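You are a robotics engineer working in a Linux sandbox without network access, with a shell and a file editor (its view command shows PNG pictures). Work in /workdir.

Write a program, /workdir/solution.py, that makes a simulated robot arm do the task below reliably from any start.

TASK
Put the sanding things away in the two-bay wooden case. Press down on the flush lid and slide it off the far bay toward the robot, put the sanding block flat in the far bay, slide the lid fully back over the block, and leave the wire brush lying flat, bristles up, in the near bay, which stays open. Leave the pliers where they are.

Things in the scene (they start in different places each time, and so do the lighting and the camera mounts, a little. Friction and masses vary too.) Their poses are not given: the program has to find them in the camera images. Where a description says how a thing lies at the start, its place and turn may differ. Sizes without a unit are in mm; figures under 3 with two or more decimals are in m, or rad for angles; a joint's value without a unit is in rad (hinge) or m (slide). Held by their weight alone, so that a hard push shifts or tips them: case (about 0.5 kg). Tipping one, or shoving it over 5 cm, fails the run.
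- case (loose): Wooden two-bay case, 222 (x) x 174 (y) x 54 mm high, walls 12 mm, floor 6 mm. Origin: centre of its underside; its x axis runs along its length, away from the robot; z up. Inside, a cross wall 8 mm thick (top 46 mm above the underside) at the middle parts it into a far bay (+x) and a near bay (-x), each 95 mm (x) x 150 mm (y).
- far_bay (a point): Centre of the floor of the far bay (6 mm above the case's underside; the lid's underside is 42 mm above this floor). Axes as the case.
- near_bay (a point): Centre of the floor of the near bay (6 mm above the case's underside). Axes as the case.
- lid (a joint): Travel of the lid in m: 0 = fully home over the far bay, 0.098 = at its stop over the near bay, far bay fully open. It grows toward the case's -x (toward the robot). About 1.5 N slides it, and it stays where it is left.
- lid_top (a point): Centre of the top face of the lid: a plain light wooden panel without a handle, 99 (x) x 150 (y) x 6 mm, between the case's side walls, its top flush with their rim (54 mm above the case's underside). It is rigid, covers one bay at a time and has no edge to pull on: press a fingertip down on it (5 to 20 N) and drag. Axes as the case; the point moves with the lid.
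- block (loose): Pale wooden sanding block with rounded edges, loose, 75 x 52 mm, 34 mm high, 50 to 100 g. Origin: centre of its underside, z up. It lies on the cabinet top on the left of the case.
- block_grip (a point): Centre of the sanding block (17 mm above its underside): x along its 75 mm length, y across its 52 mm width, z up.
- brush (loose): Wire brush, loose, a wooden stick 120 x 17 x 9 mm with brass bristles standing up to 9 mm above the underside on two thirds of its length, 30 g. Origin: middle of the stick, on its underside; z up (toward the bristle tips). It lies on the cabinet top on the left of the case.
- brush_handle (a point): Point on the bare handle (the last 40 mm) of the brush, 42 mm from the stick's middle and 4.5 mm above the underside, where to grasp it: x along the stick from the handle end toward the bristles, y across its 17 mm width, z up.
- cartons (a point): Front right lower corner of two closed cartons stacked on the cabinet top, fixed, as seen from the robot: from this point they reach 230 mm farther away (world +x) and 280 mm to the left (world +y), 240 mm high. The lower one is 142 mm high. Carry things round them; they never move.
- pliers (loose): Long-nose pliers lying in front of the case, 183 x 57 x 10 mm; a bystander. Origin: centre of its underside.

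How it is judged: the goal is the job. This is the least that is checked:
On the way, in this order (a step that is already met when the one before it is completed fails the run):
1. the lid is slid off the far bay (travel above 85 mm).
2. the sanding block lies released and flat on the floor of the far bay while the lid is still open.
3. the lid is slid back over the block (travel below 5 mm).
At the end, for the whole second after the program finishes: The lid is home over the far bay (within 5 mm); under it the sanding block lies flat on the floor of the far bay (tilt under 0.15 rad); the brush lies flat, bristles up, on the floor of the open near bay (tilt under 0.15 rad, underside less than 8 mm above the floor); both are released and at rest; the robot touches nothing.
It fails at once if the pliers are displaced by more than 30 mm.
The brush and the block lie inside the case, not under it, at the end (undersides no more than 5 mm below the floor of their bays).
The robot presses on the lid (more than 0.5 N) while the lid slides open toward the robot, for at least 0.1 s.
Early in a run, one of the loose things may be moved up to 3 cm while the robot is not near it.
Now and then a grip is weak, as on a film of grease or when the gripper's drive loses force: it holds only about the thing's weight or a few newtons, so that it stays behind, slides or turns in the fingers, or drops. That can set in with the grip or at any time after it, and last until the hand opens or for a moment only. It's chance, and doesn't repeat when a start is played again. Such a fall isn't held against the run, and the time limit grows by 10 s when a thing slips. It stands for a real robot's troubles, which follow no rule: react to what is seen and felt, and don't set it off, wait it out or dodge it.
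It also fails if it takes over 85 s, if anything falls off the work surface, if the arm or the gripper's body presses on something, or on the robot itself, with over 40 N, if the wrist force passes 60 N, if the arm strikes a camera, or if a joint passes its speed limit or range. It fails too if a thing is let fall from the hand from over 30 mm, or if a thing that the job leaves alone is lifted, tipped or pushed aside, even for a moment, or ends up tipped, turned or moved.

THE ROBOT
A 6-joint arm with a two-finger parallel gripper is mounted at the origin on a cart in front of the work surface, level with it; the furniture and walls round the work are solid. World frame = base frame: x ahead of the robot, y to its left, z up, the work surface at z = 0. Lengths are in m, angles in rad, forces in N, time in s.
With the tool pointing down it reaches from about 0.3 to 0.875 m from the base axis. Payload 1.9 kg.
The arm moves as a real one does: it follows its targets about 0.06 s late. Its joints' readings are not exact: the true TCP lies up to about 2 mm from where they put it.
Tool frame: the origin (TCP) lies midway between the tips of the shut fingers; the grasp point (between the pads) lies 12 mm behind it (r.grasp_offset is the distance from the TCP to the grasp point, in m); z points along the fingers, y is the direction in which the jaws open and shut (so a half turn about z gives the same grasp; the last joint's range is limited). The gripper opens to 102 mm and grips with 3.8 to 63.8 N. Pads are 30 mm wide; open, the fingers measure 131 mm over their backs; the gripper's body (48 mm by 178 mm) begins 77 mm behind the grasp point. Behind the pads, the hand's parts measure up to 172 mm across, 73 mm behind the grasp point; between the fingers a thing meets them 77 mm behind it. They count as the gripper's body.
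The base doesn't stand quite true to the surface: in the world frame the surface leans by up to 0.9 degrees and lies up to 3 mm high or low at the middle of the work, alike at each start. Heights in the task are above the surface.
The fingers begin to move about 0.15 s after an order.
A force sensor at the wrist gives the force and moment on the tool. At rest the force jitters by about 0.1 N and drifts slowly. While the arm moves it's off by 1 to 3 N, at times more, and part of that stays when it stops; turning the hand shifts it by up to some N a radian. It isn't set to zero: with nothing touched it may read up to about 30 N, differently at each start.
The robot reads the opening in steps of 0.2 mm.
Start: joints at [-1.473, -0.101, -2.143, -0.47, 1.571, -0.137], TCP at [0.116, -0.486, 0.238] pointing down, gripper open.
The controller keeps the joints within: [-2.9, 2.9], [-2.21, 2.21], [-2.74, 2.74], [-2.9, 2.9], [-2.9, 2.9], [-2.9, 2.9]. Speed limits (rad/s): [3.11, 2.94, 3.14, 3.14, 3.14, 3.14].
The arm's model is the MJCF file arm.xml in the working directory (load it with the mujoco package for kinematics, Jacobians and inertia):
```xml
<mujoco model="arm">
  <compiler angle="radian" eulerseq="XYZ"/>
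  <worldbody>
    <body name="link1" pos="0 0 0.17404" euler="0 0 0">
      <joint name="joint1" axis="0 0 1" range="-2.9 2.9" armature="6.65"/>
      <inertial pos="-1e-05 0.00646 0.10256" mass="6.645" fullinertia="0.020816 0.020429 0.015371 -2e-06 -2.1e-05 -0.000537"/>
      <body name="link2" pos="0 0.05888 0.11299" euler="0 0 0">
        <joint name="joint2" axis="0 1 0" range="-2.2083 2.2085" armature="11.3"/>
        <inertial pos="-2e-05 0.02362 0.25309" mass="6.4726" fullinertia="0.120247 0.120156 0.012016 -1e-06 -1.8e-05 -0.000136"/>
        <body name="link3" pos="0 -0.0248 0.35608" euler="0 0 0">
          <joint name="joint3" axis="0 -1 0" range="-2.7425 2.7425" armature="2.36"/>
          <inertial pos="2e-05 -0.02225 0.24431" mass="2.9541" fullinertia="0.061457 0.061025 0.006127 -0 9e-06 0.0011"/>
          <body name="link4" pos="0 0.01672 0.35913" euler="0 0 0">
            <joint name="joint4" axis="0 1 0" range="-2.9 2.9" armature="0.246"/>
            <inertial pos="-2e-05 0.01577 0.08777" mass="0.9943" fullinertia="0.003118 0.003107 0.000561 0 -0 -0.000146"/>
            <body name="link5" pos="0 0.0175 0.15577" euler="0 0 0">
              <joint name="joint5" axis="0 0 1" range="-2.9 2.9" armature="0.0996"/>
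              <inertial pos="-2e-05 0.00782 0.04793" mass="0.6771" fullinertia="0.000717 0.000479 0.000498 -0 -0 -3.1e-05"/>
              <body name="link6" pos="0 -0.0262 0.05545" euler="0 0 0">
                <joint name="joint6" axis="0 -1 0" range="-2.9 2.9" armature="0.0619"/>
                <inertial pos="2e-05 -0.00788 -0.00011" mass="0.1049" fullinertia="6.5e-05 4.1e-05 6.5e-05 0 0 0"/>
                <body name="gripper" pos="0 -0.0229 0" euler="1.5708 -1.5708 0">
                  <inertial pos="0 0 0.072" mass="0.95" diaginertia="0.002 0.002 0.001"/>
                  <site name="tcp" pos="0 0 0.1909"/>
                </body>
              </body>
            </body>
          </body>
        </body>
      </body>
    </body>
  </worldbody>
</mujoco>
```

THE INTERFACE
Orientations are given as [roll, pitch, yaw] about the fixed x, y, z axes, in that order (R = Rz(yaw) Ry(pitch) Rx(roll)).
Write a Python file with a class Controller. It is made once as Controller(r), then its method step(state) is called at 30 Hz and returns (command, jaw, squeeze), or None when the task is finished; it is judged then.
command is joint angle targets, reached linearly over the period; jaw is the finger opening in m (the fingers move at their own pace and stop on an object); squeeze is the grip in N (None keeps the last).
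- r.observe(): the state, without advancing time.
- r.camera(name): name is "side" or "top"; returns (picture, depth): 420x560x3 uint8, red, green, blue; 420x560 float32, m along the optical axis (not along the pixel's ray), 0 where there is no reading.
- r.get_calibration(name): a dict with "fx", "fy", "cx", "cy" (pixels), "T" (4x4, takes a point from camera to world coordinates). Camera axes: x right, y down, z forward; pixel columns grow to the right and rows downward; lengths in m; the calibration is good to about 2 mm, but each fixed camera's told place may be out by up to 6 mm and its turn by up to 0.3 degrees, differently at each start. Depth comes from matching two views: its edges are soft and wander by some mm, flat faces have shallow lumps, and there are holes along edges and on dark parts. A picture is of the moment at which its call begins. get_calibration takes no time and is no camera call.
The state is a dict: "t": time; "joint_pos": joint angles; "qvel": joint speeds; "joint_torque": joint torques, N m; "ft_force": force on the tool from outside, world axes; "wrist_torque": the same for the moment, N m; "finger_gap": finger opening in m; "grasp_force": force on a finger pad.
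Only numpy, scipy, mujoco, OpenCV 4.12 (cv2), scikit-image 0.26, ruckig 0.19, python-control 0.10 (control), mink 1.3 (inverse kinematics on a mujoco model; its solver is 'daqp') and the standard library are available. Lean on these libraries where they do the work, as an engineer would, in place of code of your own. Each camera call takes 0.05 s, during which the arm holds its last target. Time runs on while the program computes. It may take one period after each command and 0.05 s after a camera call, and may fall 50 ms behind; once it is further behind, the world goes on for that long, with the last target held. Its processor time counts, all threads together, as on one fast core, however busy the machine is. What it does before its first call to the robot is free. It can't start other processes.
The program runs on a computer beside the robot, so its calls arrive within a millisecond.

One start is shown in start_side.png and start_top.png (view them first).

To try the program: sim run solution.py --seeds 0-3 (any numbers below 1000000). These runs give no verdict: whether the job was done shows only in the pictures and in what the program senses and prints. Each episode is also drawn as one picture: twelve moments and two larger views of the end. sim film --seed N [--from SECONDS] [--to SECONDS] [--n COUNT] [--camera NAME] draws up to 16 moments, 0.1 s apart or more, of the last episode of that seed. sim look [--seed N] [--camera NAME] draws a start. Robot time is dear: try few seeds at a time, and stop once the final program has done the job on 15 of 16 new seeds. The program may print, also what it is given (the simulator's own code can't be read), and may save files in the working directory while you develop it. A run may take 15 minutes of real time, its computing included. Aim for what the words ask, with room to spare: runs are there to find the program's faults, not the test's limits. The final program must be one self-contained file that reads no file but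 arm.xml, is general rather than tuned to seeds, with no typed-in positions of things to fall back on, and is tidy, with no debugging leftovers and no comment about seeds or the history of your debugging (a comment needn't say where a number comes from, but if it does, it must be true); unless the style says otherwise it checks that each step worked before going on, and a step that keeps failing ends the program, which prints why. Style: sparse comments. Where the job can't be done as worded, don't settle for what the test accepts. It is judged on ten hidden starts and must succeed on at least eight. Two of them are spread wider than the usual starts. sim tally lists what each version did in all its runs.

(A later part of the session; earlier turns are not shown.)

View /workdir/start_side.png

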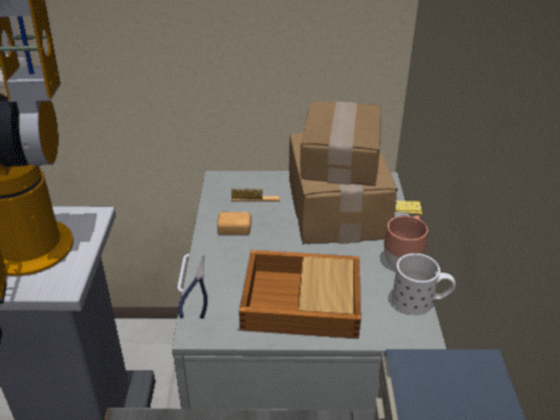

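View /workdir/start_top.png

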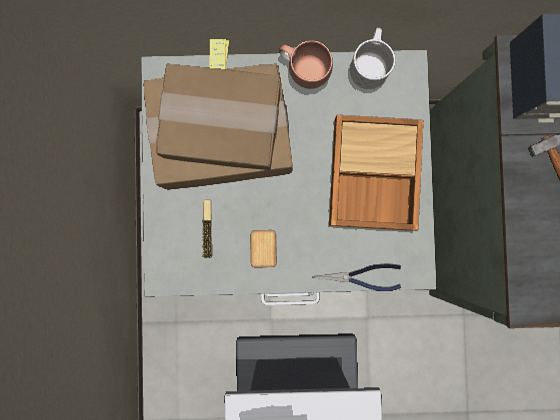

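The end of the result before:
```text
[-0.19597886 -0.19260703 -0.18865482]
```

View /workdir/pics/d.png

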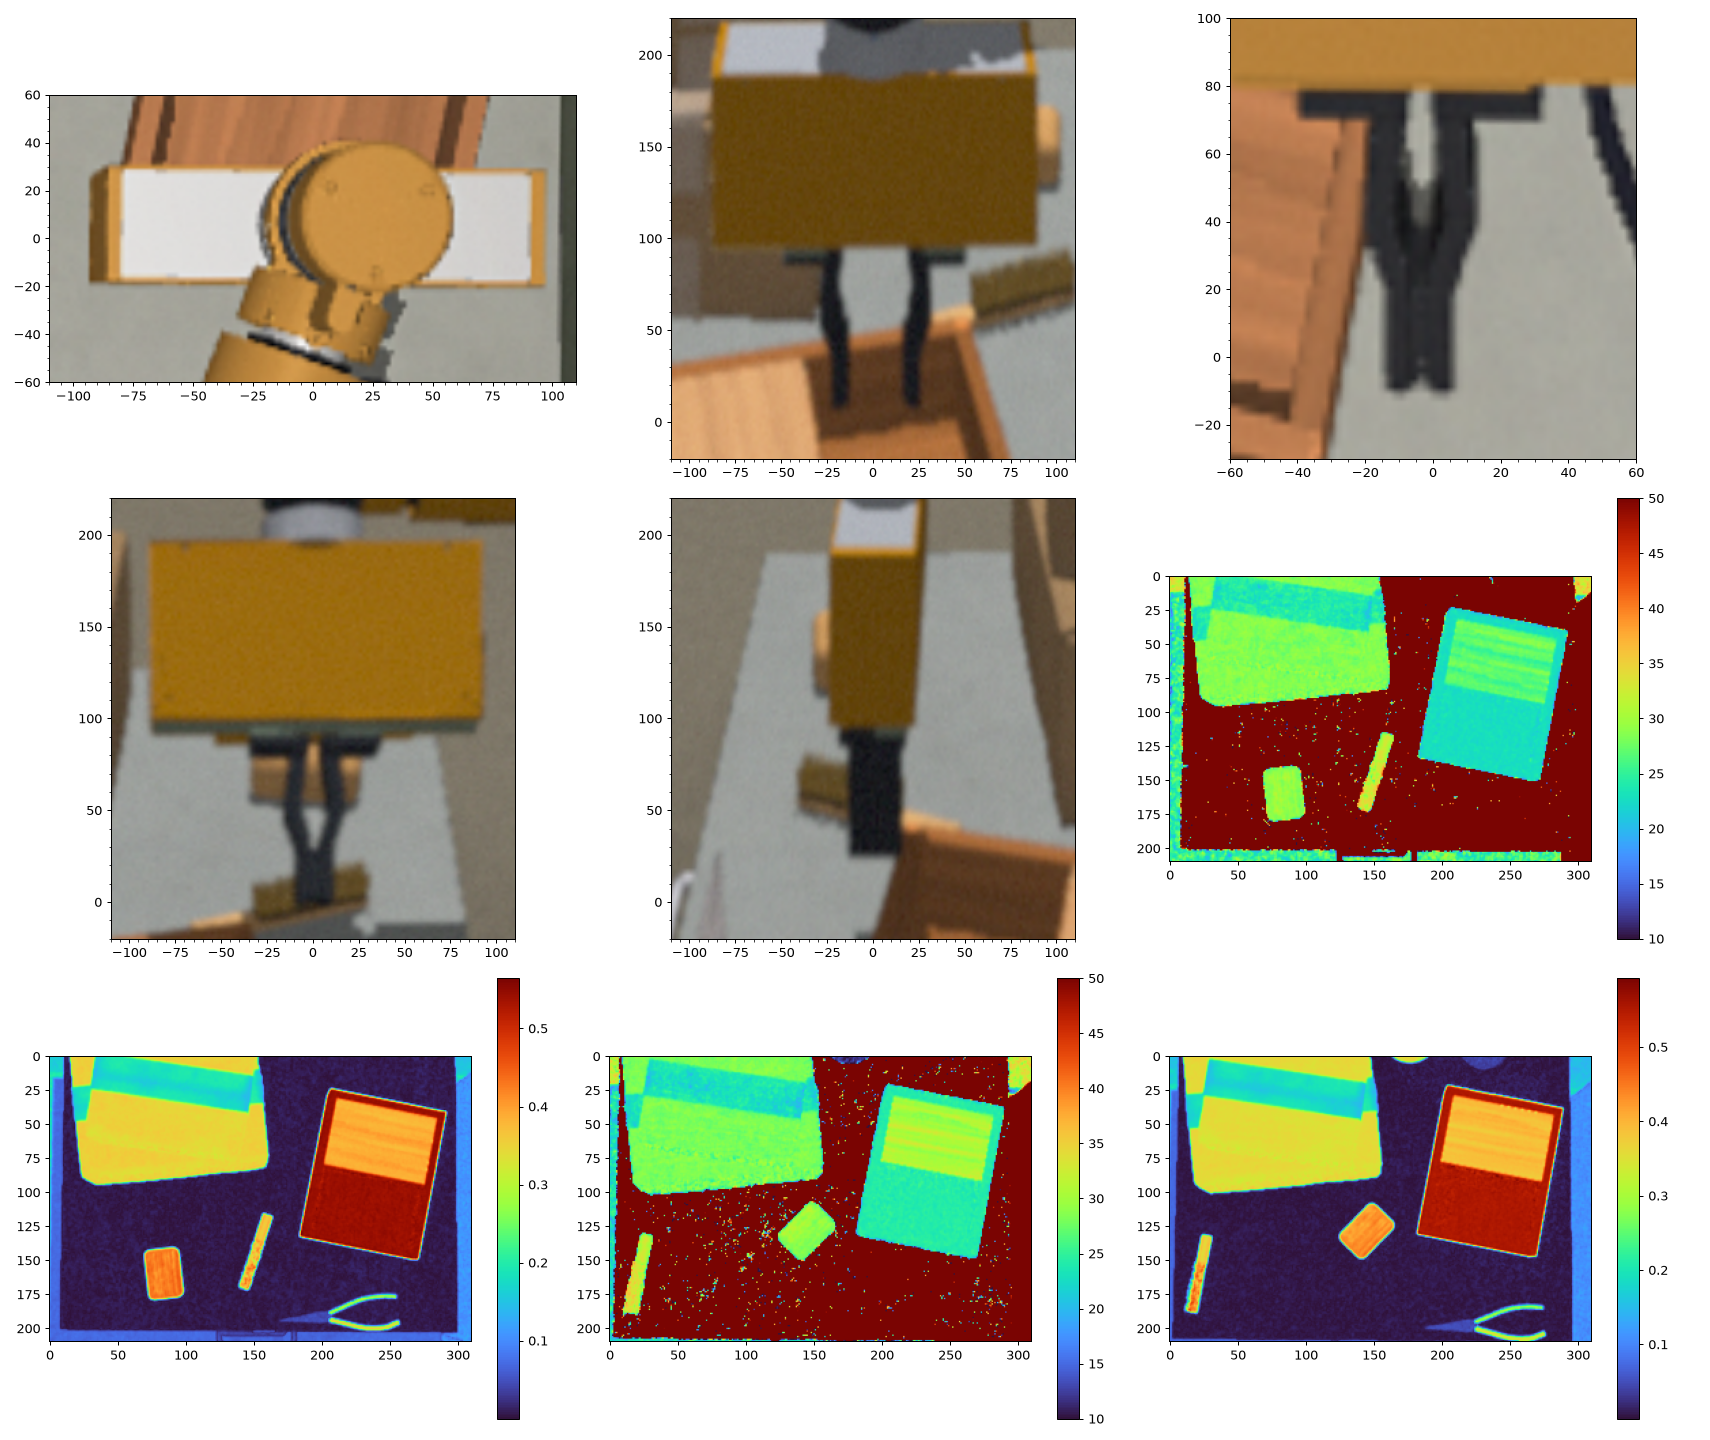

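```bash
cd /workdir; cat > solution.py <<'E'
"""Put the sanding block and the wire brush away in the two-bay case.

Poses are [x, y, z, roll, pitch, yaw] in the surface frame, which has z = 0 on the cabinet top.
The hand's frame sits at the TCP, with z from the fingertips toward the wrist and y across the jaws.
"""
import itertools
from dataclasses import dataclass

import cv2
import mujoco
import numpy as np
from scipy.optimize import least_squares, minimize
from scipy.spatial.transform import Rotation

cv2.setNumThreads(1)

DT = 1 / 30
TRIES = 4

CASE = np.array([0.222, 0.174, 0.054])
BAY = np.array([0.095, 0.150])
BAY_X = 0.0515
FLOOR, CROSS_WALL, RIM = 0.006, 0.046, 0.054
LID_LENGTH, LID_STROKE = 0.099, 0.098
BLOCK = np.array([0.075, 0.052, 0.034])
BLOCK_ROUNDING = 0.007
BRUSH = np.array([0.120, 0.017, 0.009])
HANDLE_X = -0.040
CARTON_HEIGHT = 0.240

PLATE = np.array([0.168, 0.044, 0.0])  # the pale plate on the back of the gripper's body
PLATE_Z = 0.191
MAX_OPENING = 0.102
PARK = np.array([0.34, -0.31, 0.17, 0.0, 0.0, -0.6])  # leaves the top camera a clear view


class Failure(Exception):
    pass


# Geometry

def pose(x=0.0, y=0.0, z=0.0, roll=0.0, pitch=0.0, yaw=0.0):
    return np.array([x, y, z, roll, pitch, yaw])


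def rotation(p):
    return Rotation.from_euler("xyz", p[3:]).as_matrix()


def from_matrix(position, matrix):
    return np.r_[position, Rotation.from_matrix(matrix).as_euler("xyz")]


def to_world(p, points):
    return points @ rotation(p).T + p[:3]


def to_local(p, points):
    return (points - p[:3]) @ rotation(p)


def compose(a, b):
    return from_matrix(to_world(a, b[:3]), rotation(a) @ rotation(b))


def at_height(p, z):
    return np.r_[p[:2], z, p[3:]]


def tilt(p):
    return np.arccos(np.clip(rotation(p)[2, 2], -1, 1))


def corners(size, z=0.0):
    return np.array(list(itertools.product((-0.5, 0.5), repeat=3))) * size + [0, 0, z]


def box_distance(points, size):
    d = np.abs(points) - np.asarray(size) / 2
    return np.linalg.norm(np.maximum(d, 0), axis=-1) + np.minimum(d.max(axis=-1), 0)


def ramp(x, low, high):
    return np.clip((x - low) / (high - low), 0, 1)


def disc(size):
    return cv2.getStructuringElement(cv2.MORPH_ELLIPSE, (size, size))


def grow(mask, size):
    return cv2.dilate(mask.astype(np.uint8), disc(size)) > 0


def shrink(mask, size):
    return cv2.erode(mask.astype(np.uint8), disc(size)) > 0


def largest_blob(mask):
    count, labels, stats, _ = cv2.connectedComponentsWithStats(mask.astype(np.uint8))
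    return labels == 1 + np.argmax(stats[1:, cv2.CC_STAT_AREA]) if count > 1 else mask


def hull(points):
    return cv2.convexHull(np.ascontiguousarray(points, np.float32))[:, 0]


# Vision

class View:
    """Averaged frames of one camera, white-balanced on the cabinet top."""

    def __init__(self, r, name, frames=2):
        shots = [r.camera(name) for _ in range(frames)]
        cal = r.get_calibration(name)
        self.focal = np.array([cal["fx"], cal["fy"]])
        self.centre = np.array([cal["cx"], cal["cy"]])
        depths = np.array([shot[1] for shot in shots])
        self.depth = np.where(depths > 0, depths, np.nan).mean(axis=0)
        rows, cols = np.indices(self.depth.shape)
        self.rays = np.dstack([(np.dstack([cols, rows]) - self.centre) / self.focal, np.ones(rows.shape)])
        self.rgb = np.mean([shot[0] for shot in shots], axis=0, dtype=np.float32)
        self.told = np.asarray(cal["T"])
        self.refer_to(pose())

    def refer_to(self, frame):
        self.axes = rotation(frame).T @ self.told[:3, :3]
        self.eye = to_local(frame, self.told[:3, 3])
        self.points = (self.rays * self.depth[..., None]) @ self.axes.T + self.eye
        self.height = self.points[..., 2]

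    def fit_surface(self):
        """Return the cabinet top's pose in the world and its colour."""
        top = largest_blob(shrink(np.abs(self.height) < 0.025, 3))
        points = self.points[top][::5]
        rows = np.c_[points[:, :2], np.ones(len(points))]
        keep = np.ones(len(points), bool)
        for _ in range(5):
            plane = np.linalg.lstsq(rows[keep], points[keep, 2], rcond=None)[0]
            error = rows @ plane - points[:, 2]
            keep = np.abs(error) < 2.3 * error[keep].std()
        return pose(z=plane[2], roll=plane[1], pitch=-plane[0]), np.median(self.rgb[top], axis=0)

    def develop(self, surface, white):
        self.refer_to(surface)
        rgb = (self.rgb + 0.5) / white
        hsv = cv2.cvtColor(cv2.GaussianBlur(rgb, (0, 0), 0.5), cv2.COLOR_RGB2HSV)
        self.hue, self.value = hsv[..., 0], hsv[..., 2]
        self.warmth = cv2.GaussianBlur((rgb[..., 0] - rgb[..., 2]) / rgb.max(axis=-1), (0, 0), 0.7)
        self.wood = ramp(self.warmth, 0.1, 0.3) * (self.hue < 65)
        return self

    def project(self, points):
        local = (points - self.eye) @ self.axes
        return local[..., :2] / local[..., 2:] * self.focal + self.centre

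    @staticmethod
    def read(image, pixels):
        grid = pixels.astype(np.float32).reshape(len(pixels), -1, 2)
        return cv2.remap(np.asarray(image, np.float32), grid, None, cv2.INTER_LINEAR).reshape(pixels.shape[:-1])

    def sample(self, image, points):
        return self.read(image, self.project(points))

    def on_level(self, mask, z):
        rays = self.rays[mask] @ self.axes.T
        return self.eye + rays * (z - self.eye[2]) / rays[:, 2:]

    def silhouette(self, points):
        mask = np.zeros(self.depth.shape, np.uint8)
        return cv2.fillConvexPoly(mask, np.round(hull(self.project(points))).astype(np.int32), 1) > 0

    def match(self, where, z, yaws, patches):
        """Best level pose at height z near the mask for patches of (image, weight, shape(x, y))."""
        step = 0.003
        spots = self.on_level(where, z)
        if len(spots) == 0:
            return pose(), 0.0
        low, high = spots.min(axis=0) - 0.03, spots.max(axis=0) + 0.03
        x, y = np.mgrid[low[0]:high[0]:step, low[1]:high[1]:step]
        maps = [self.sample(image, np.dstack([x, y, np.full_like(x, z)])) for image, _, _ in patches]
        dx, dy = step * np.mgrid[-52:53, -52:53]
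        best, best_score = pose(), -np.inf
        for yaw in yaws:
            along, across = np.cos(yaw) * dx + np.sin(yaw) * dy, np.cos(yaw) * dy - np.sin(yaw) * dx
            score = 0
            for image, (_, weight, shape) in zip(maps, patches):
                kernel = shape(along, across).astype(np.float32)
                score += cv2.filter2D(image, -1, kernel * weight / kernel.sum(), borderType=cv2.BORDER_CONSTANT)
            if score.max() > best_score:
                best, best_score = pose(x.flat[score.argmax()], y.flat[score.argmax()], yaw=yaw), score.max()
        return best, best_score

    def snap(self, image, shape, guess):
        """Shift and turn a convex shape until the image falls most steeply across its outline."""
        def moved(d):
            return guess + pose(d[0] / 1000, d[1] / 1000, yaw=d[2] / 100)

        def cost(d):
            outline = hull(self.project(to_world(moved(d), shape)))
            edges = np.roll(outline, -1, axis=0) - outline
            lengths = np.linalg.norm(edges, axis=1)
            outward = (edges[:, ::-1] * [1, -1] / lengths[:, None])[:, None]
            spots = outline[:, None] + edges[:, None] * np.linspace(0.04, 0.96, 40)[:, None]
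            fall = self.read(image, spots - outward) - self.read(image, spots + outward)
            return -np.average(fall.mean(axis=1), weights=lengths)

        simplex = np.vstack([np.zeros(3), 2 * np.eye(3)]) - 0.5
        fit = minimize(cost, np.zeros(3), method="Nelder-Mead",
                       options=dict(initial_simplex=simplex, xatol=0.1, fatol=1e-3, maxfev=150))
        return moved(fit.x), -fit.fun


def rectangle(length, width, centre=0.0):
    return lambda x, y: (np.abs(x - centre) <= length / 2) & (np.abs(y) <= width / 2)


def border(length, width, thickness):
    outer, inner = rectangle(length + 2 * thickness, width + 2 * thickness), rectangle(length, width)
    return lambda x, y: outer(x, y) & ~inner(x, y)


def find_hand(view, hand):
    """Return how far from its believed place the camera sees the hand, or None."""
    plate = compose(hand, pose(z=PLATE_Z))
    raised = ~(view.height < plate[2] - 0.06)
    grey = 1 - ramp(view.warmth, 0.0, 0.6)
    near = view.silhouette(to_world(plate, corners(PLATE)))
    guess, _ = view.match(near, plate[2], [plate[5]], [(grey * raised, 1, rectangle(*PLATE[:2])),
                                                       (grey, -1, border(*PLATE[:2], 0.004))])
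    seen, contrast = view.snap(grey, corners(PLATE), np.r_[guess[:2], plate[2:]])
    error = seen[:2] - plate[:2]
    return error if contrast > 0.2 and np.linalg.norm(error) < 0.02 else None


@dataclass
class Thing:
    pose: np.ndarray  # middle of the underside; x along the longer side as it lies
    size: np.ndarray
    mask: np.ndarray


class Scene:
    """What one look from the top camera shows."""

    def __init__(self, view):
        self.view = view
        top = largest_blob(shrink(np.abs(view.height) < 0.015, 3))
        self.area = grow(view.silhouette(view.points[top]), 9)
        stack = largest_blob(grow(self.area & (view.height > 0.12) & (view.wood > 0.2), 5))
        self.cartons = self.wall_round(hull(view.points[stack & (view.height > 0.09)][:, :2]))
        self.free = self.area & ~grow(stack, 11)
        self.case = self.find_case()
        rim = [[x, y, RIM] for x in np.linspace(-0.1, 0.1, 30) for y in (-0.081, 0.081)]
        case_hue = np.median(view.sample(view.hue, to_world(self.case, np.array(rim))))
        self.pale = view.wood * ramp(view.hue - case_hue, 1.0, 4.5)
        self.travel = self.find_lid()
        self.lid_x = LID_LENGTH / 2 - self.travel

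    @staticmethod
    def wall_round(outline):
        ring = np.vstack([np.linspace(a, b, int(np.linalg.norm(b - a) / 0.01) + 1, endpoint=False)
                          for a, b in zip(outline, np.roll(outline, -1, axis=0))])
        return np.vstack([np.c_[ring, np.full(len(ring), z)] for z in np.linspace(0.01, CARTON_HEIGHT, 9)])

    def find_case(self):
        view = self.view
        rim = view.wood * (np.abs(view.height - RIM) < 0.02) * grow(self.free, 15)
        guess, score = view.match(shrink(rim > 0.5, 3), RIM, np.arange(-1.0, 1.01, 0.05),
                                  [(rim, 1, border(*(CASE[:2] - 0.024), 0.012)),
                                   (view.wood, -0.5, border(*CASE[:2], 0.009))])
        case, contrast = view.snap(view.warmth, corners(CASE, RIM / 2), guess)
        if score < 0.35 or contrast < 0.2:
            raise Failure("the case cannot be found")
        return case

    def find_lid(self):
        step = 0.0005
        x, y = np.mgrid[-0.106:0.106:step, -0.066:0.066:0.003]
        spots = to_world(self.case, np.dstack([x, y, np.full_like(x, RIM)]))
        level = grow(self.view.height > RIM - 0.008, 5)
        profile = self.view.sample(self.pale * level, spots).mean(axis=1)
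        cover = np.convolve(profile, np.ones(round(LID_LENGTH / step)), "valid")
        return -x[cover.argmax(), 0]

    def ground(self, points):
        """Height of the case, or of the cabinet top, under the points."""
        x, y, _ = np.moveaxis(to_local(self.case, points), -1, 0)
        return np.select([rectangle(LID_LENGTH, BAY[1], self.lid_x)(x, y),
                          rectangle(*BAY, BAY_X)(np.abs(x), y),
                          rectangle(*BAY)(x, y),
                          rectangle(*CASE[:2])(x, y)], [RIM, FLOOR, CROSS_WALL, RIM], 0.0)

    def lid_mask(self):
        lid = corners([LID_LENGTH, BAY[1], 0], RIM) + [self.lid_x, 0, 0]
        return grow(self.view.silhouette(to_world(self.case, lid)), 3)

    def find_block(self):
        view = self.view
        mask = self.free & (self.pale > 0.5) & ~(view.height > 0.14)
        mask &= ~self.lid_mask() | (view.height > RIM + 0.015)
        mask = shrink(grow(mask & (cv2.blur(view.value, (3, 3)) > 0.4), 3), 3)
        core = largest_blob(shrink(mask, 13) & (view.height > 0.02))
        if core.sum() < 15:
            raise Failure("the sanding block cannot be found")
        mask &= grow(core, 19)
        points = view.points[shrink(mask, 7) & np.isfinite(view.height)][::3]
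        angles = np.arange(32) * np.pi / 16
        directions = np.array([np.cos(angles), np.sin(angles)])
        extent = (np.argwhere(mask)[:, ::-1] @ directions).max(axis=0)
        middle = points.mean(axis=0)
        pixel = (view.eye[2] - middle[2]) / view.focal[0]

        def misfit(p, size):
            inner = size - 2 * BLOCK_ROUNDING
            outline = (view.project(to_world(p, corners(inner))) @ directions).max(axis=0)
            return np.r_[(outline - extent) * pixel + BLOCK_ROUNDING,
                         0.25 * (box_distance(to_local(p, points), inner) - BLOCK_ROUNDING)]

        axis = np.linalg.eigh(np.cov(view.on_level(mask, middle[2])[:, :2].T))[1][:, 1]
        fits = []
        for order, turn in itertools.product(([0, 1, 2], [0, 2, 1], [1, 2, 0]), (0, np.pi / 2)):
            size = BLOCK[order]
            guess = pose(*middle, yaw=np.arctan2(axis[1], axis[0]) + turn) - pose(z=size[2] / 2)
            fit = least_squares(misfit, guess, args=(size,), x_scale=[0.03] * 3 + [1] * 3, max_nfev=12, ftol=1e-2)
            fits.append((fit.cost + (tilt(fit.x) > 0.9), fit.x, size))
        _, centre, size = min(fits, key=lambda fit: fit[0])
        block = compose(centre, pose(z=-size[2] / 2))
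        support = min((0.0, FLOOR, RIM), key=lambda z: abs(z - self.ground(block[:3])))
        if tilt(block) < 0.3 and abs(block[2] - support) < 0.009:
            block = pose(*centre[:2], support, yaw=block[5])
        return Thing(block, size, mask)

    def find_brush(self):
        view = self.view
        pale = self.pale * (self.free & ~(view.height > 0.14))
        dark = pale * (1 - ramp(cv2.blur(view.value, (3, 3)), 0.5, 0.9))
        pale = np.where(self.lid_mask(), dark, pale)
        level = 0.015
        guess, score = view.match(shrink(dark > 0.4, 3), level, np.arange(-np.pi, np.pi, 0.1),
                                  [(dark, 0.6, rectangle(0.08, BRUSH[1], 0.02)),
                                   (pale * ramp(view.value, 0.2, 0.9), 0.4, rectangle(0.04, BRUSH[1], HANDLE_X)),
                                   (pale, -0.6, border(*(BRUSH[:2] + 0.006), 0.008))])
        if score < 0.4:
            raise Failure("no brush with its bristles up can be found")
        seen, _ = view.snap(pale, corners(BRUSH, level - 0.003), guess)
        brush = seen
        for _ in range(3):
            brush = self.lay_down(brush)
            brush[:2] = seen[:2] + (view.eye[:2] - seen[:2]) * brush[2] / view.eye[2]
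        return Thing(brush, BRUSH, view.silhouette(to_world(seen, corners(BRUSH, level))))

    def lay_down(self, brush):
        """Give the brush the height and pitch at which its middle rests lowest."""
        along = np.linspace(-0.055, 0.055, 45)
        heights = self.ground(to_world(pose(*brush[:2], yaw=brush[5]), np.outer(along, [1, 0, 0])))
        slopes = np.linspace(-1, 1, 101)
        middles = (heights - slopes[:, None] * along).max(axis=1)
        return pose(*brush[:2], middles.min(), pitch=-np.arctan(slopes[middles.argmin()]), yaw=brush[5])

    def in_bay(self, thing, bay_x):
        x, y, z = to_local(self.case, thing.pose[:3])
        return (rectangle(*BAY, bay_x)(x, y) and abs(z - FLOOR) < 0.003 and tilt(thing.pose) < 0.1
                and thing.size[2] == thing.size.min())

    def obstacles(self, thing):
        """Points on everything but the thing and the cabinet top."""
        view = self.view
        case = view.silhouette(to_world(self.case, corners(CASE, RIM / 2)))
        rest = self.free & shrink(self.area, 9) & ~grow(case | thing.mask, 7) & ~(view.height > 0.15)
        tall = view.height > 0.025
        x, y = np.meshgrid(np.linspace(-0.5, 0.5, 57) * CASE[0], np.linspace(-0.5, 0.5, 45) * CASE[1])
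        shell = to_world(self.case, np.c_[x.ravel(), y.ravel(), np.zeros(x.size)])
        shell[:, 2] = self.ground(shell)
        shell = shell[shell[:, 2] > FLOOR]
        return np.vstack([self.cartons, shell, shell * [1, 1, 0.5], view.points[rest & tall],
                          view.on_level(rest & ~tall & (np.abs(view.warmth) > 0.15), 0.01)])
E
cat > t.py <<'E'
import pickle,time,numpy as np,cv2
from solution import *
class R:
    def __init__(s,d): s.d=d;s.i=0
    def camera(s,n): s.i+=1;return s.d[n][s.i%len(s.d[n])]
    def get_calibration(s,n): return s.d[n+'_cal']
def draw(v,sc,things):
    im=cv2.resize(v.rgb.astype('u1'),None,fx=2,fy=2,interpolation=cv2.INTER_LINEAR)
    def poly(P,c): cv2.polylines(im,[np.round((hull(v.project(P))*2+.5)*8).astype('i4')],True,c,1,cv2.LINE_AA,3)
    poly(to_world(sc.case,corners(CASE*[1,1,0],RIM)),(0,0,255));poly(sc.cartons[abs(sc.cartons[:,2]-.125)<.01],(255,0,0))
    poly(to_world(sc.case,corners([.099,.15,0],RIM)+[sc.lid_x,0,0]),(0,160,0))
    for t in things:
        poly(to_world(t.pose,corners(t.size*[1,1,0],t.size[2])),(0,0,255))
        if t.size[0]>.1: poly(to_world(t.pose,corners([.004]*3,.009)+[HANDLE_X,0,0]),(255,0,0))
    return im[130:620,290:940,::-1]
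if __name__=='__main__':
  np.set_printoptions(precision=3,suppress=True,linewidth=200);ims=[]
  for i in range(12):
    T=[time.process_time()];v=View(R(pickle.load(open(f'data/s{i}.pkl','rb'))),'top');v.develop(*v.fit_surface());T+=[time.process_time()]
    sc=Scene(v);T+=[time.process_time()];b=sc.find_block();T+=[time.process_time()];u=sc.find_brush();T+=[time.process_time()]
    print(i,sc.case[[0,1,5]],round(sc.travel,4),b.pose,b.size[2],u.pose,len(sc.obstacles(b)),np.diff(T));ims.append(draw(v,sc,[b,u]))
  cv2.imwrite('pics/all.png',np.vstack([np.hstack(ims[i:i+3]) for i in (0,3,6,9)]))
  o,l=pickle.load(open('data/g.pkl','rb'));S=View(R(o[0]),'top').fit_surface()
  for d in o[5:]:
    p,Q=d['tcp'];h=from_matrix(to_local(S[0],p),rotation(S[0]).T@Q.as_matrix()@np.diag([1,-1,-1]))
    print(find_hand(View(R(d),'top').develop(*S),h))
E
OMP_NUM_THREADS=1 python t.py
```

View /workdir/pics/all.png

```text
0 [ 0.587 -0.146 -0.198] 0.001 [ 0.441  0.154 -0.015  0.338  0.004 -3.032] 0.052 [ 0.473  0.026  0.     0.    -0.     2.824] 6192 [0.066 0.21  0.045 0.165]
1 [ 0.599 -0.125  0.179] 0.0015 [ 0.486  0.225 -0.014  0.335  0.011  2.886] 0.052 [ 0.426  0.152  0.     0.    -0.    -3.193] 8120 [0.055 0.192 0.034 0.158]
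2 [ 0.629 -0.163 -0.165] 0.004 [ 0.488  0.163 -0.016  0.29  -0.038  2.704] 0.052 [ 0.466  0.017  0.     0.    -0.     2.873] 8277 [0.049 0.189 0.04  0.246]
3 [ 0.643 -0.18   0.034] 0.007 [0.467 0.207 0.    0.    0.    2.992] 0.034 [ 0.473  0.131  0.     0.    -0.     3.071] 7990 [0.049 0.173 0.034 0.162]
4 [ 0.586 -0.157 -0.171] 0.0075 [ 0.492  0.152 -0.016  0.235  0.048  2.477] 0.052 [ 0.42  -0.019  0.     0.    -0.    -3.112] 8448 [0.049 0.168 0.033 0.164]
5 [ 0.561 -0.141 -0.09 ] 0.0025 [ 0.505  0.026 -0.017 -0.366  0.04   2.843] 0.052 [ 0.413  0.183  0.     0.    -0.     2.536] 6289 [0.051 0.183 0.042 0.169]
6 [ 0.555 -0.174 -0.049] 0.001 [ 0.471 -0.    -0.02  -0.302 -0.005  3.018] 0.052 [ 0.43   0.224  0.     0.    -0.    -2.59 ] 8849 [0.044 0.199 0.039 0.168]
7 [ 0.566 -0.135 -0.107] 0.001 [ 0.478  0.132  0.     0.     0.    -3.007] 0.034 [ 0.489  0.023  0.     0.    -0.     2.681] 6293 [0.051 0.184 0.037 0.168]
8 [ 0.619 -0.172  0.116] 0.0005 [ 0.481  0.058 -0.014  0.376  0.032  3.055] 0.052 [ 0.46   0.169  0.     0.    -0.     2.856] 6445 [0.049 0.178 0.045 0.205]
9 [ 0.597 -0.123  0.108] 0.0065 [ 0.484  0.087 -0.018  0.342  0.037 -2.671] 0.052 [ 0.483  0.272  0.     0.    -0.     3.014] 6665 [0.058 0.187 0.042 0.166]
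10 [ 0.589 -0.152 -0.141] 0.0065 [ 0.45   0.217  0.     0.     0.    -2.872] 0.034 [ 0.455  0.066  0.     0.    -0.     2.865] 10144 [0.094 0.219 0.041 0.168]
11 [ 0.596 -0.153 -0.187] 0.002 [ 0.499  0.021 -0.013  0.4    0.013  2.352] 0.052 [ 0.44   0.279  0.     0.    -0.     2.957] 8411 [0.051 0.193 0.04  0.164]
None
None
```

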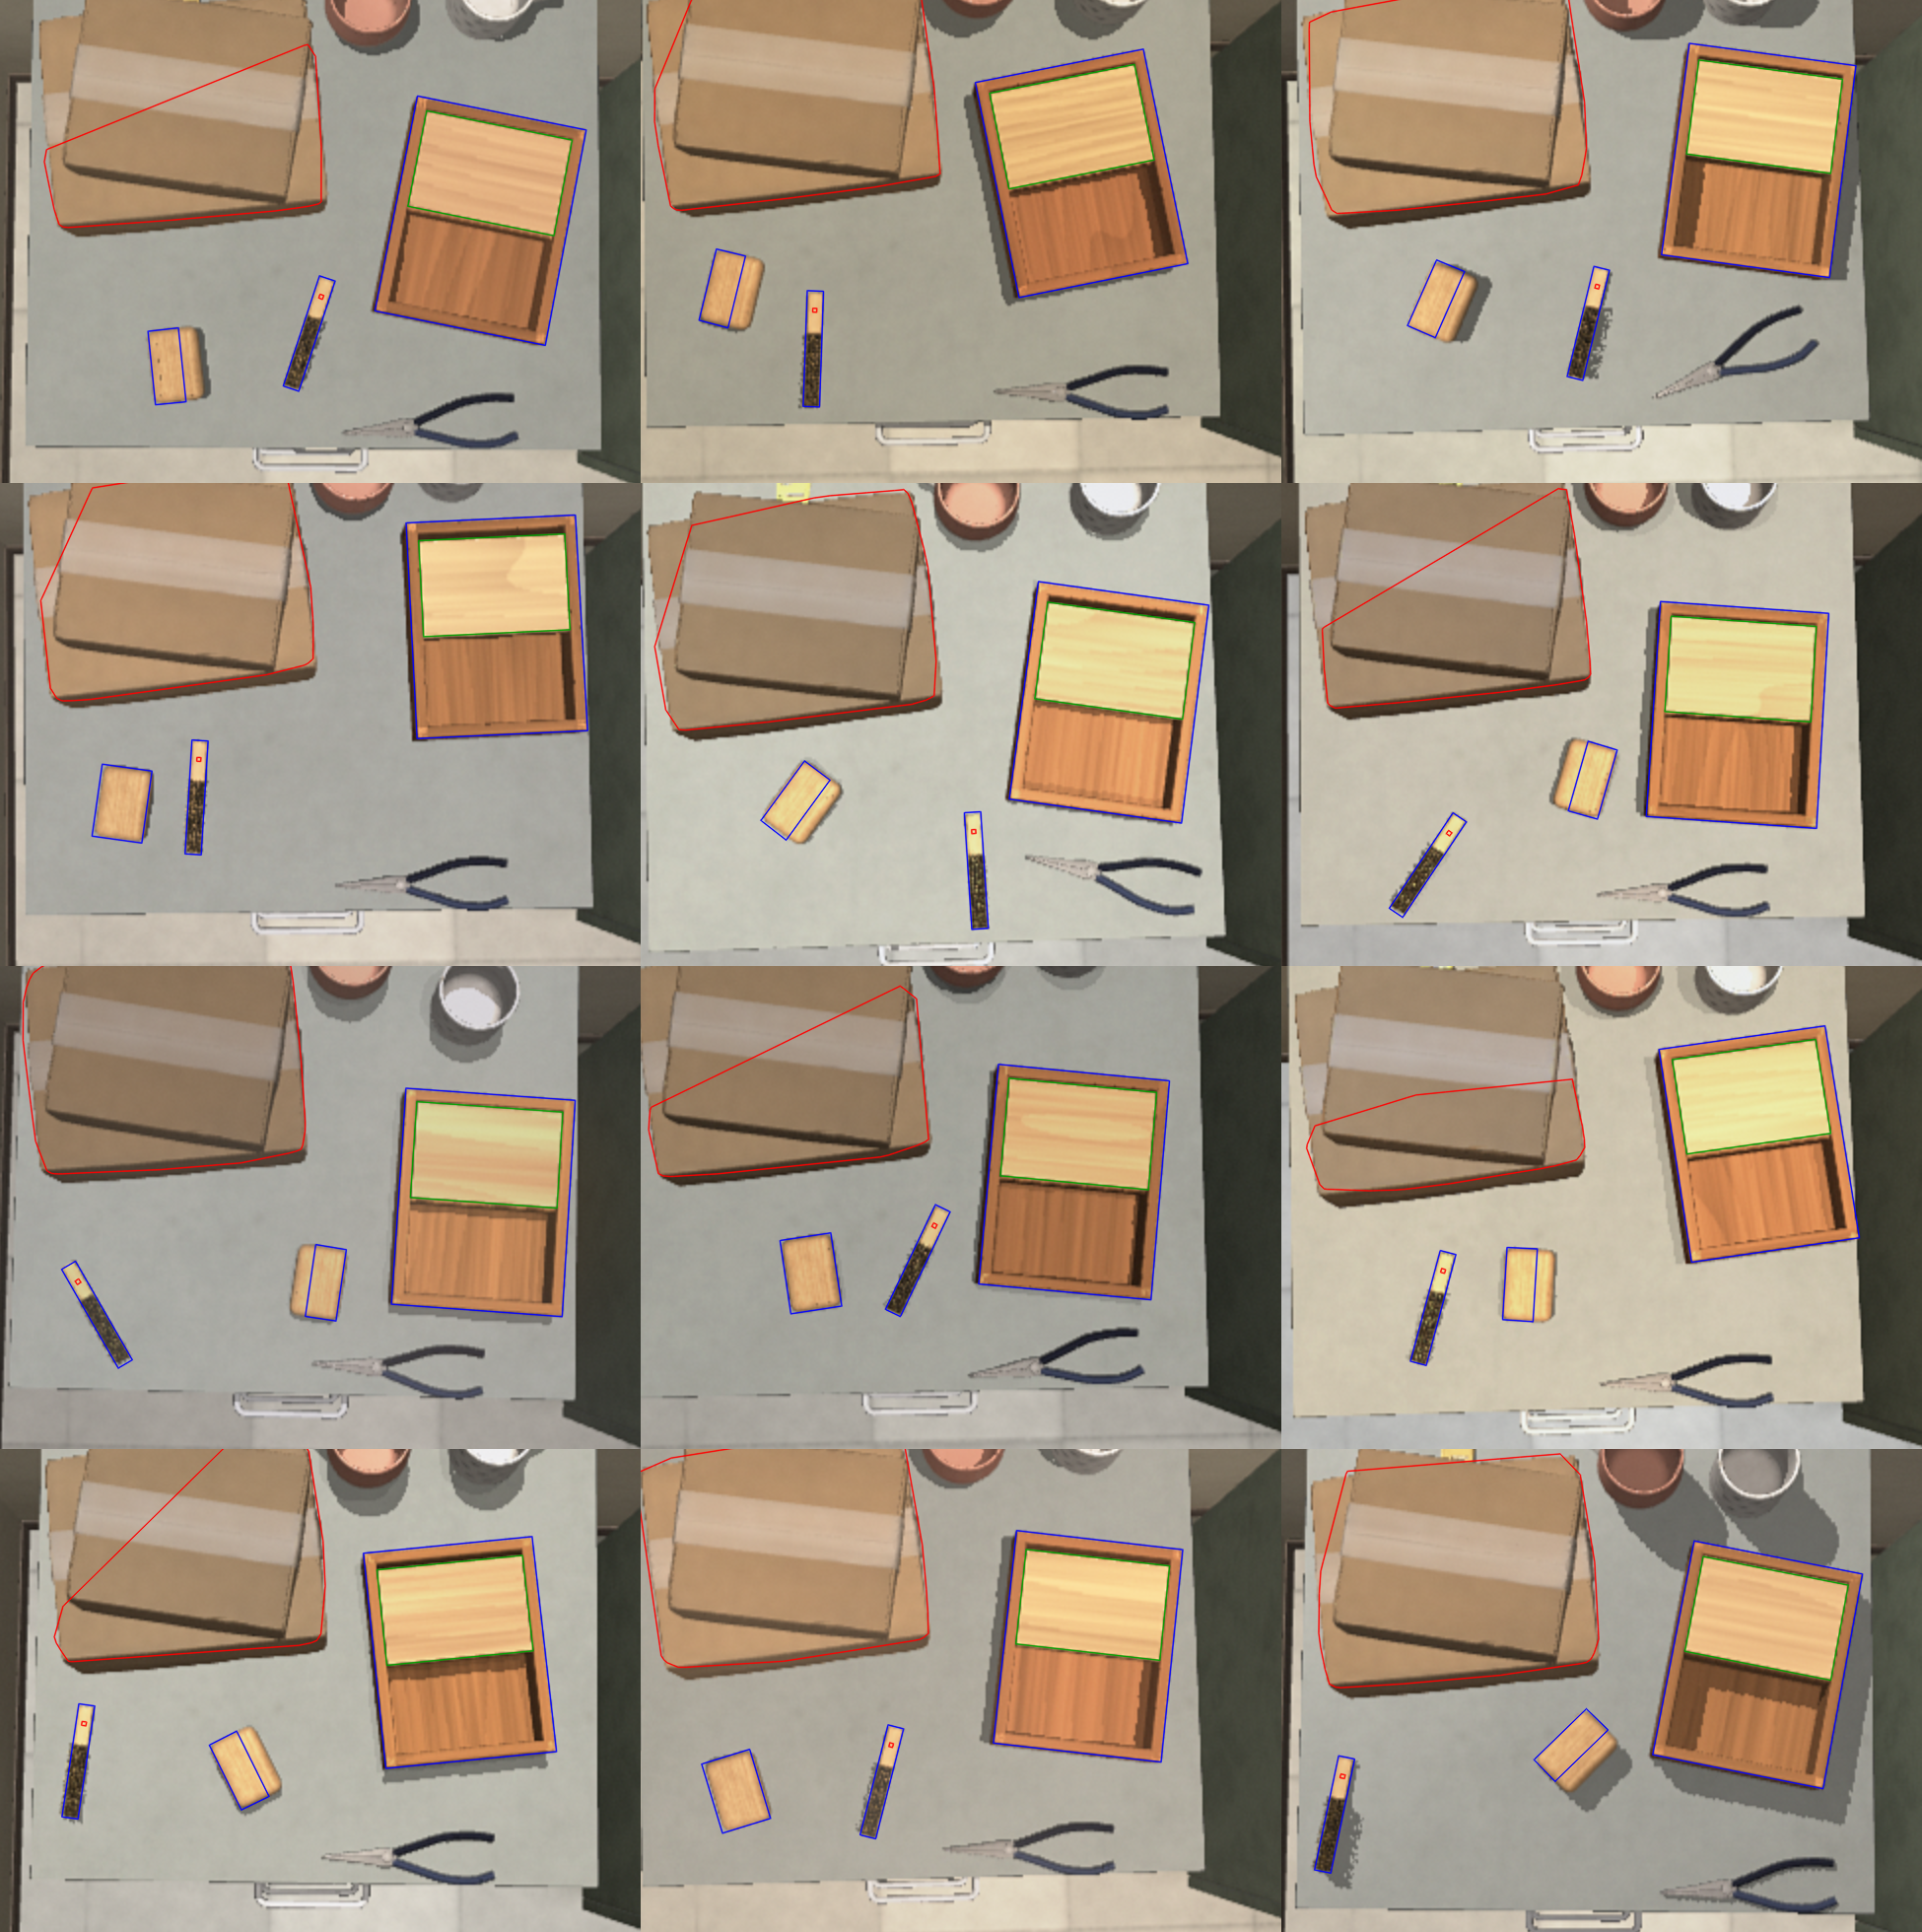

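```bash
cd /workdir; python - <<'E'
s=open('solution.py').read()
def rep(a,b):
    global s
    assert s.count(a)==1,a
    s=s.replace(a,b)
rep("(view.height > 0.12) & (view.wood > 0.2), 5))","(view.height > 0.125) & (view.warmth > 0.05), 5))")
rep("~grow(stack, 11)","~grow(stack | view.silhouette(self.cartons * [1, 1, 0]), 9)")
rep("""            return np.r_[(outline - extent) * pixel + BLOCK_ROUNDING,
                         0.25 * (box_distance(to_local(p, points), inner) - BLOCK_ROUNDING)]
""","""            base = to_world(p, underside * inner)
            hover = (base[:, 2] - self.ground(base)).min() - BLOCK_ROUNDING
            return np.r_[(outline - extent) * pixel + BLOCK_ROUNDING, 2 * hover,
                         0.25 * (box_distance(to_local(p, points), inner) - BLOCK_ROUNDING)]
""")
rep("""
        def misfit(""","""        underside = np.array(list(itertools.product(*[np.linspace(-0.5, 0.5, 9)] * 2, [-0.5])))

        def misfit(""")
rep("    error = seen[:2] - plate[:2]\n","    error = seen[:2] - plate[:2]\n    print(guess,plate,error,contrast)#DBG\n")
rep("        _, centre, size = min(","        print([(round(f[0]*1e6),f[2][2].item(),round(tilt(f[1]).item(),2)) for f in fits])#DBG\n        _, centre, size = min(")
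open('solution.py','w').write(s)
E
OMP_NUM_THREADS=1 python t.py
```

```text
[(104, 0.034, 0.04), (860, 0.034, 0.05), (534, 0.052, 0.28), (1000853, 0.052, 1.48), (853, 0.075, 0.46), (618, 0.075, 0.81)]
0 [ 0.587 -0.146 -0.198] 0.001 [ 0.44   0.163  0.     0.     0.    -3.024] 0.034 [ 0.473  0.026  0.     0.    -0.     2.824] 6160 [0.054 0.218 0.097 0.17 ]
[(134, 0.034, 0.07), (813, 0.034, 0.17), (468, 0.052, 0.29), (1000840, 0.052, 1.44), (894, 0.075, 0.42), (594, 0.075, 0.83)]
1 [ 0.599 -0.125  0.179] 0.0015 [0.488 0.234 0.    0.    0.    2.898] 0.034 [ 0.426  0.152  0.     0.    -0.    -3.193] 8116 [0.048 0.194 0.071 0.171]
[(119, 0.034, 0.07), (866, 0.034, 0.07), (640, 0.052, 0.1), (1000916, 0.052, 1.23), (768, 0.075, 0.41), (600, 0.075, 0.79)]
2 [ 0.629 -0.163 -0.165] 0.004 [0.492 0.169 0.    0.    0.    2.723] 0.034 [ 0.466  0.017  0.     0.    -0.     2.873] 8232 [0.047 0.217 0.096 0.165]
[(147, 0.034, 0.01), (884, 0.034, 0.1), (726, 0.052, 0.21), (1001162, 0.052, 0.93), (811, 0.075, 0.4), (451, 0.075, 0.74)]
3 [ 0.643 -0.18   0.034] 0.007 [0.467 0.207 0.    0.    0.    2.987] 0.034 [ 0.473  0.131  0.     0.    -0.     3.071] 7994 [0.046 0.16  0.073 0.174]
[(222, 0.034, 0.08), (959, 0.034, 0.09), (680, 0.052, 0.02), (1376, 0.052, 0.51), (491, 0.075, 0.45), (382, 0.075, 0.64)]
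4 [ 0.586 -0.157 -0.171] 0.0075 [0.495 0.157 0.    0.    0.    2.488] 0.034 [ 0.42  -0.019  0.     0.    -0.    -3.112] 8456 [0.047 0.18  0.072 0.179]
[(106, 0.034, 0.02), (804, 0.034, 0.03), (806, 0.052, 0.11), (1001061, 0.052, 0.92), (564, 0.075, 0.61), (411, 0.075, 0.66)]
5 [ 0.561 -0.141 -0.09 ] 0.0025 [0.5   0.016 0.    0.    0.    2.841] 0.034 [ 0.413  0.183  0.     0.    -0.     2.536] 6236 [0.049 0.185 0.066 0.174]
[(198, 0.034, 0.01), (884, 0.034, 0.03), (992, 0.052, 0.07), (1862, 0.052, 0.22), (547, 0.075, 0.53), (439, 0.075, 0.67)]
6 [ 0.555 -0.174 -0.049] 0.001 [ 0.469 -0.008  0.     0.     0.     2.994] 0.034 [ 0.43   0.224  0.     0.    -0.    -2.59 ] 8845 [0.043 0.171 0.072 0.179]
[(94, 0.034, 0.03), (795, 0.034, 0.08), (782, 0.052, 0.09), (1001075, 0.052, 0.94), (643, 0.075, 0.57), (454, 0.075, 0.72)]
7 [ 0.566 -0.135 -0.107] 0.001 [ 0.478  0.132  0.     0.     0.    -3.009] 0.034 [ 0.489  0.023  0.     0.    -0.     2.681] 6284 [0.042 0.171 0.076 0.173]
[(101, 0.034, 0.01), (817, 0.034, 0.06), (600, 0.052, 0.2), (1000833, 0.052, 1.41), (590, 0.075, 0.59), (409, 0.075, 0.69)]
8 [ 0.619 -0.172  0.116] 0.0005 [0.481 0.068 0.    0.    0.    3.06 ] 0.034 [ 0.46   0.169  0.     0.    -0.     2.856] 6371 [0.052 0.186 0.065 0.169]
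[(128, 0.034, 0.0), (873, 0.034, 0.05), (703, 0.052, 0.16), (1000912, 0.052, 1.36), (576, 0.075, 0.6), (463, 0.075, 0.69)]
9 [ 0.597 -0.123  0.108] 0.0065 [ 0.478  0.094  0.     0.     0.    -2.675] 0.034 [ 0.483  0.272  0.     0.    -0.     3.014] 6529 [0.042 0.193 0.077 0.175]
[(118, 0.034, 0.08), (820, 0.034, 0.12), (579, 0.052, 0.24), (1000976, 0.052, 1.2), (686, 0.075, 0.49), (414, 0.075, 0.72)]
10 [ 0.589 -0.152 -0.141] 0.0065 [ 0.45   0.217  0.     0.     0.    -2.867] 0.034 [ 0.455  0.066  0.     0.    -0.     2.865] 10137 [0.054 0.203 0.07  0.172]
[(178, 0.034, 0.04), (823, 0.034, 0.11), (567, 0.052, 0.23), (1000971, 0.052, 1.16), (642, 0.075, 0.69), (483, 0.075, 0.74)]
11 [ 0.596 -0.153 -0.187] 0.002 [0.506 0.029 0.    0.    0.    2.378] 0.034 [ 0.44   0.279  0.     0.    -0.     2.957] 8363 [0.041 0.17  0.072 0.17 ]
[ 0.436 -0.073  0.     0.     0.     0.   ] [ 0.481 -0.102  0.319  0.007  0.004  0.   ] [-0.049  0.032] 0.01427543442696333
None
[ 0.58  -0.121  0.     0.     0.    -1.57 ] [ 0.551 -0.172  0.309 -0.004  0.007 -1.57 ] [0.024 0.04 ] 0.02082103118300438
None
```

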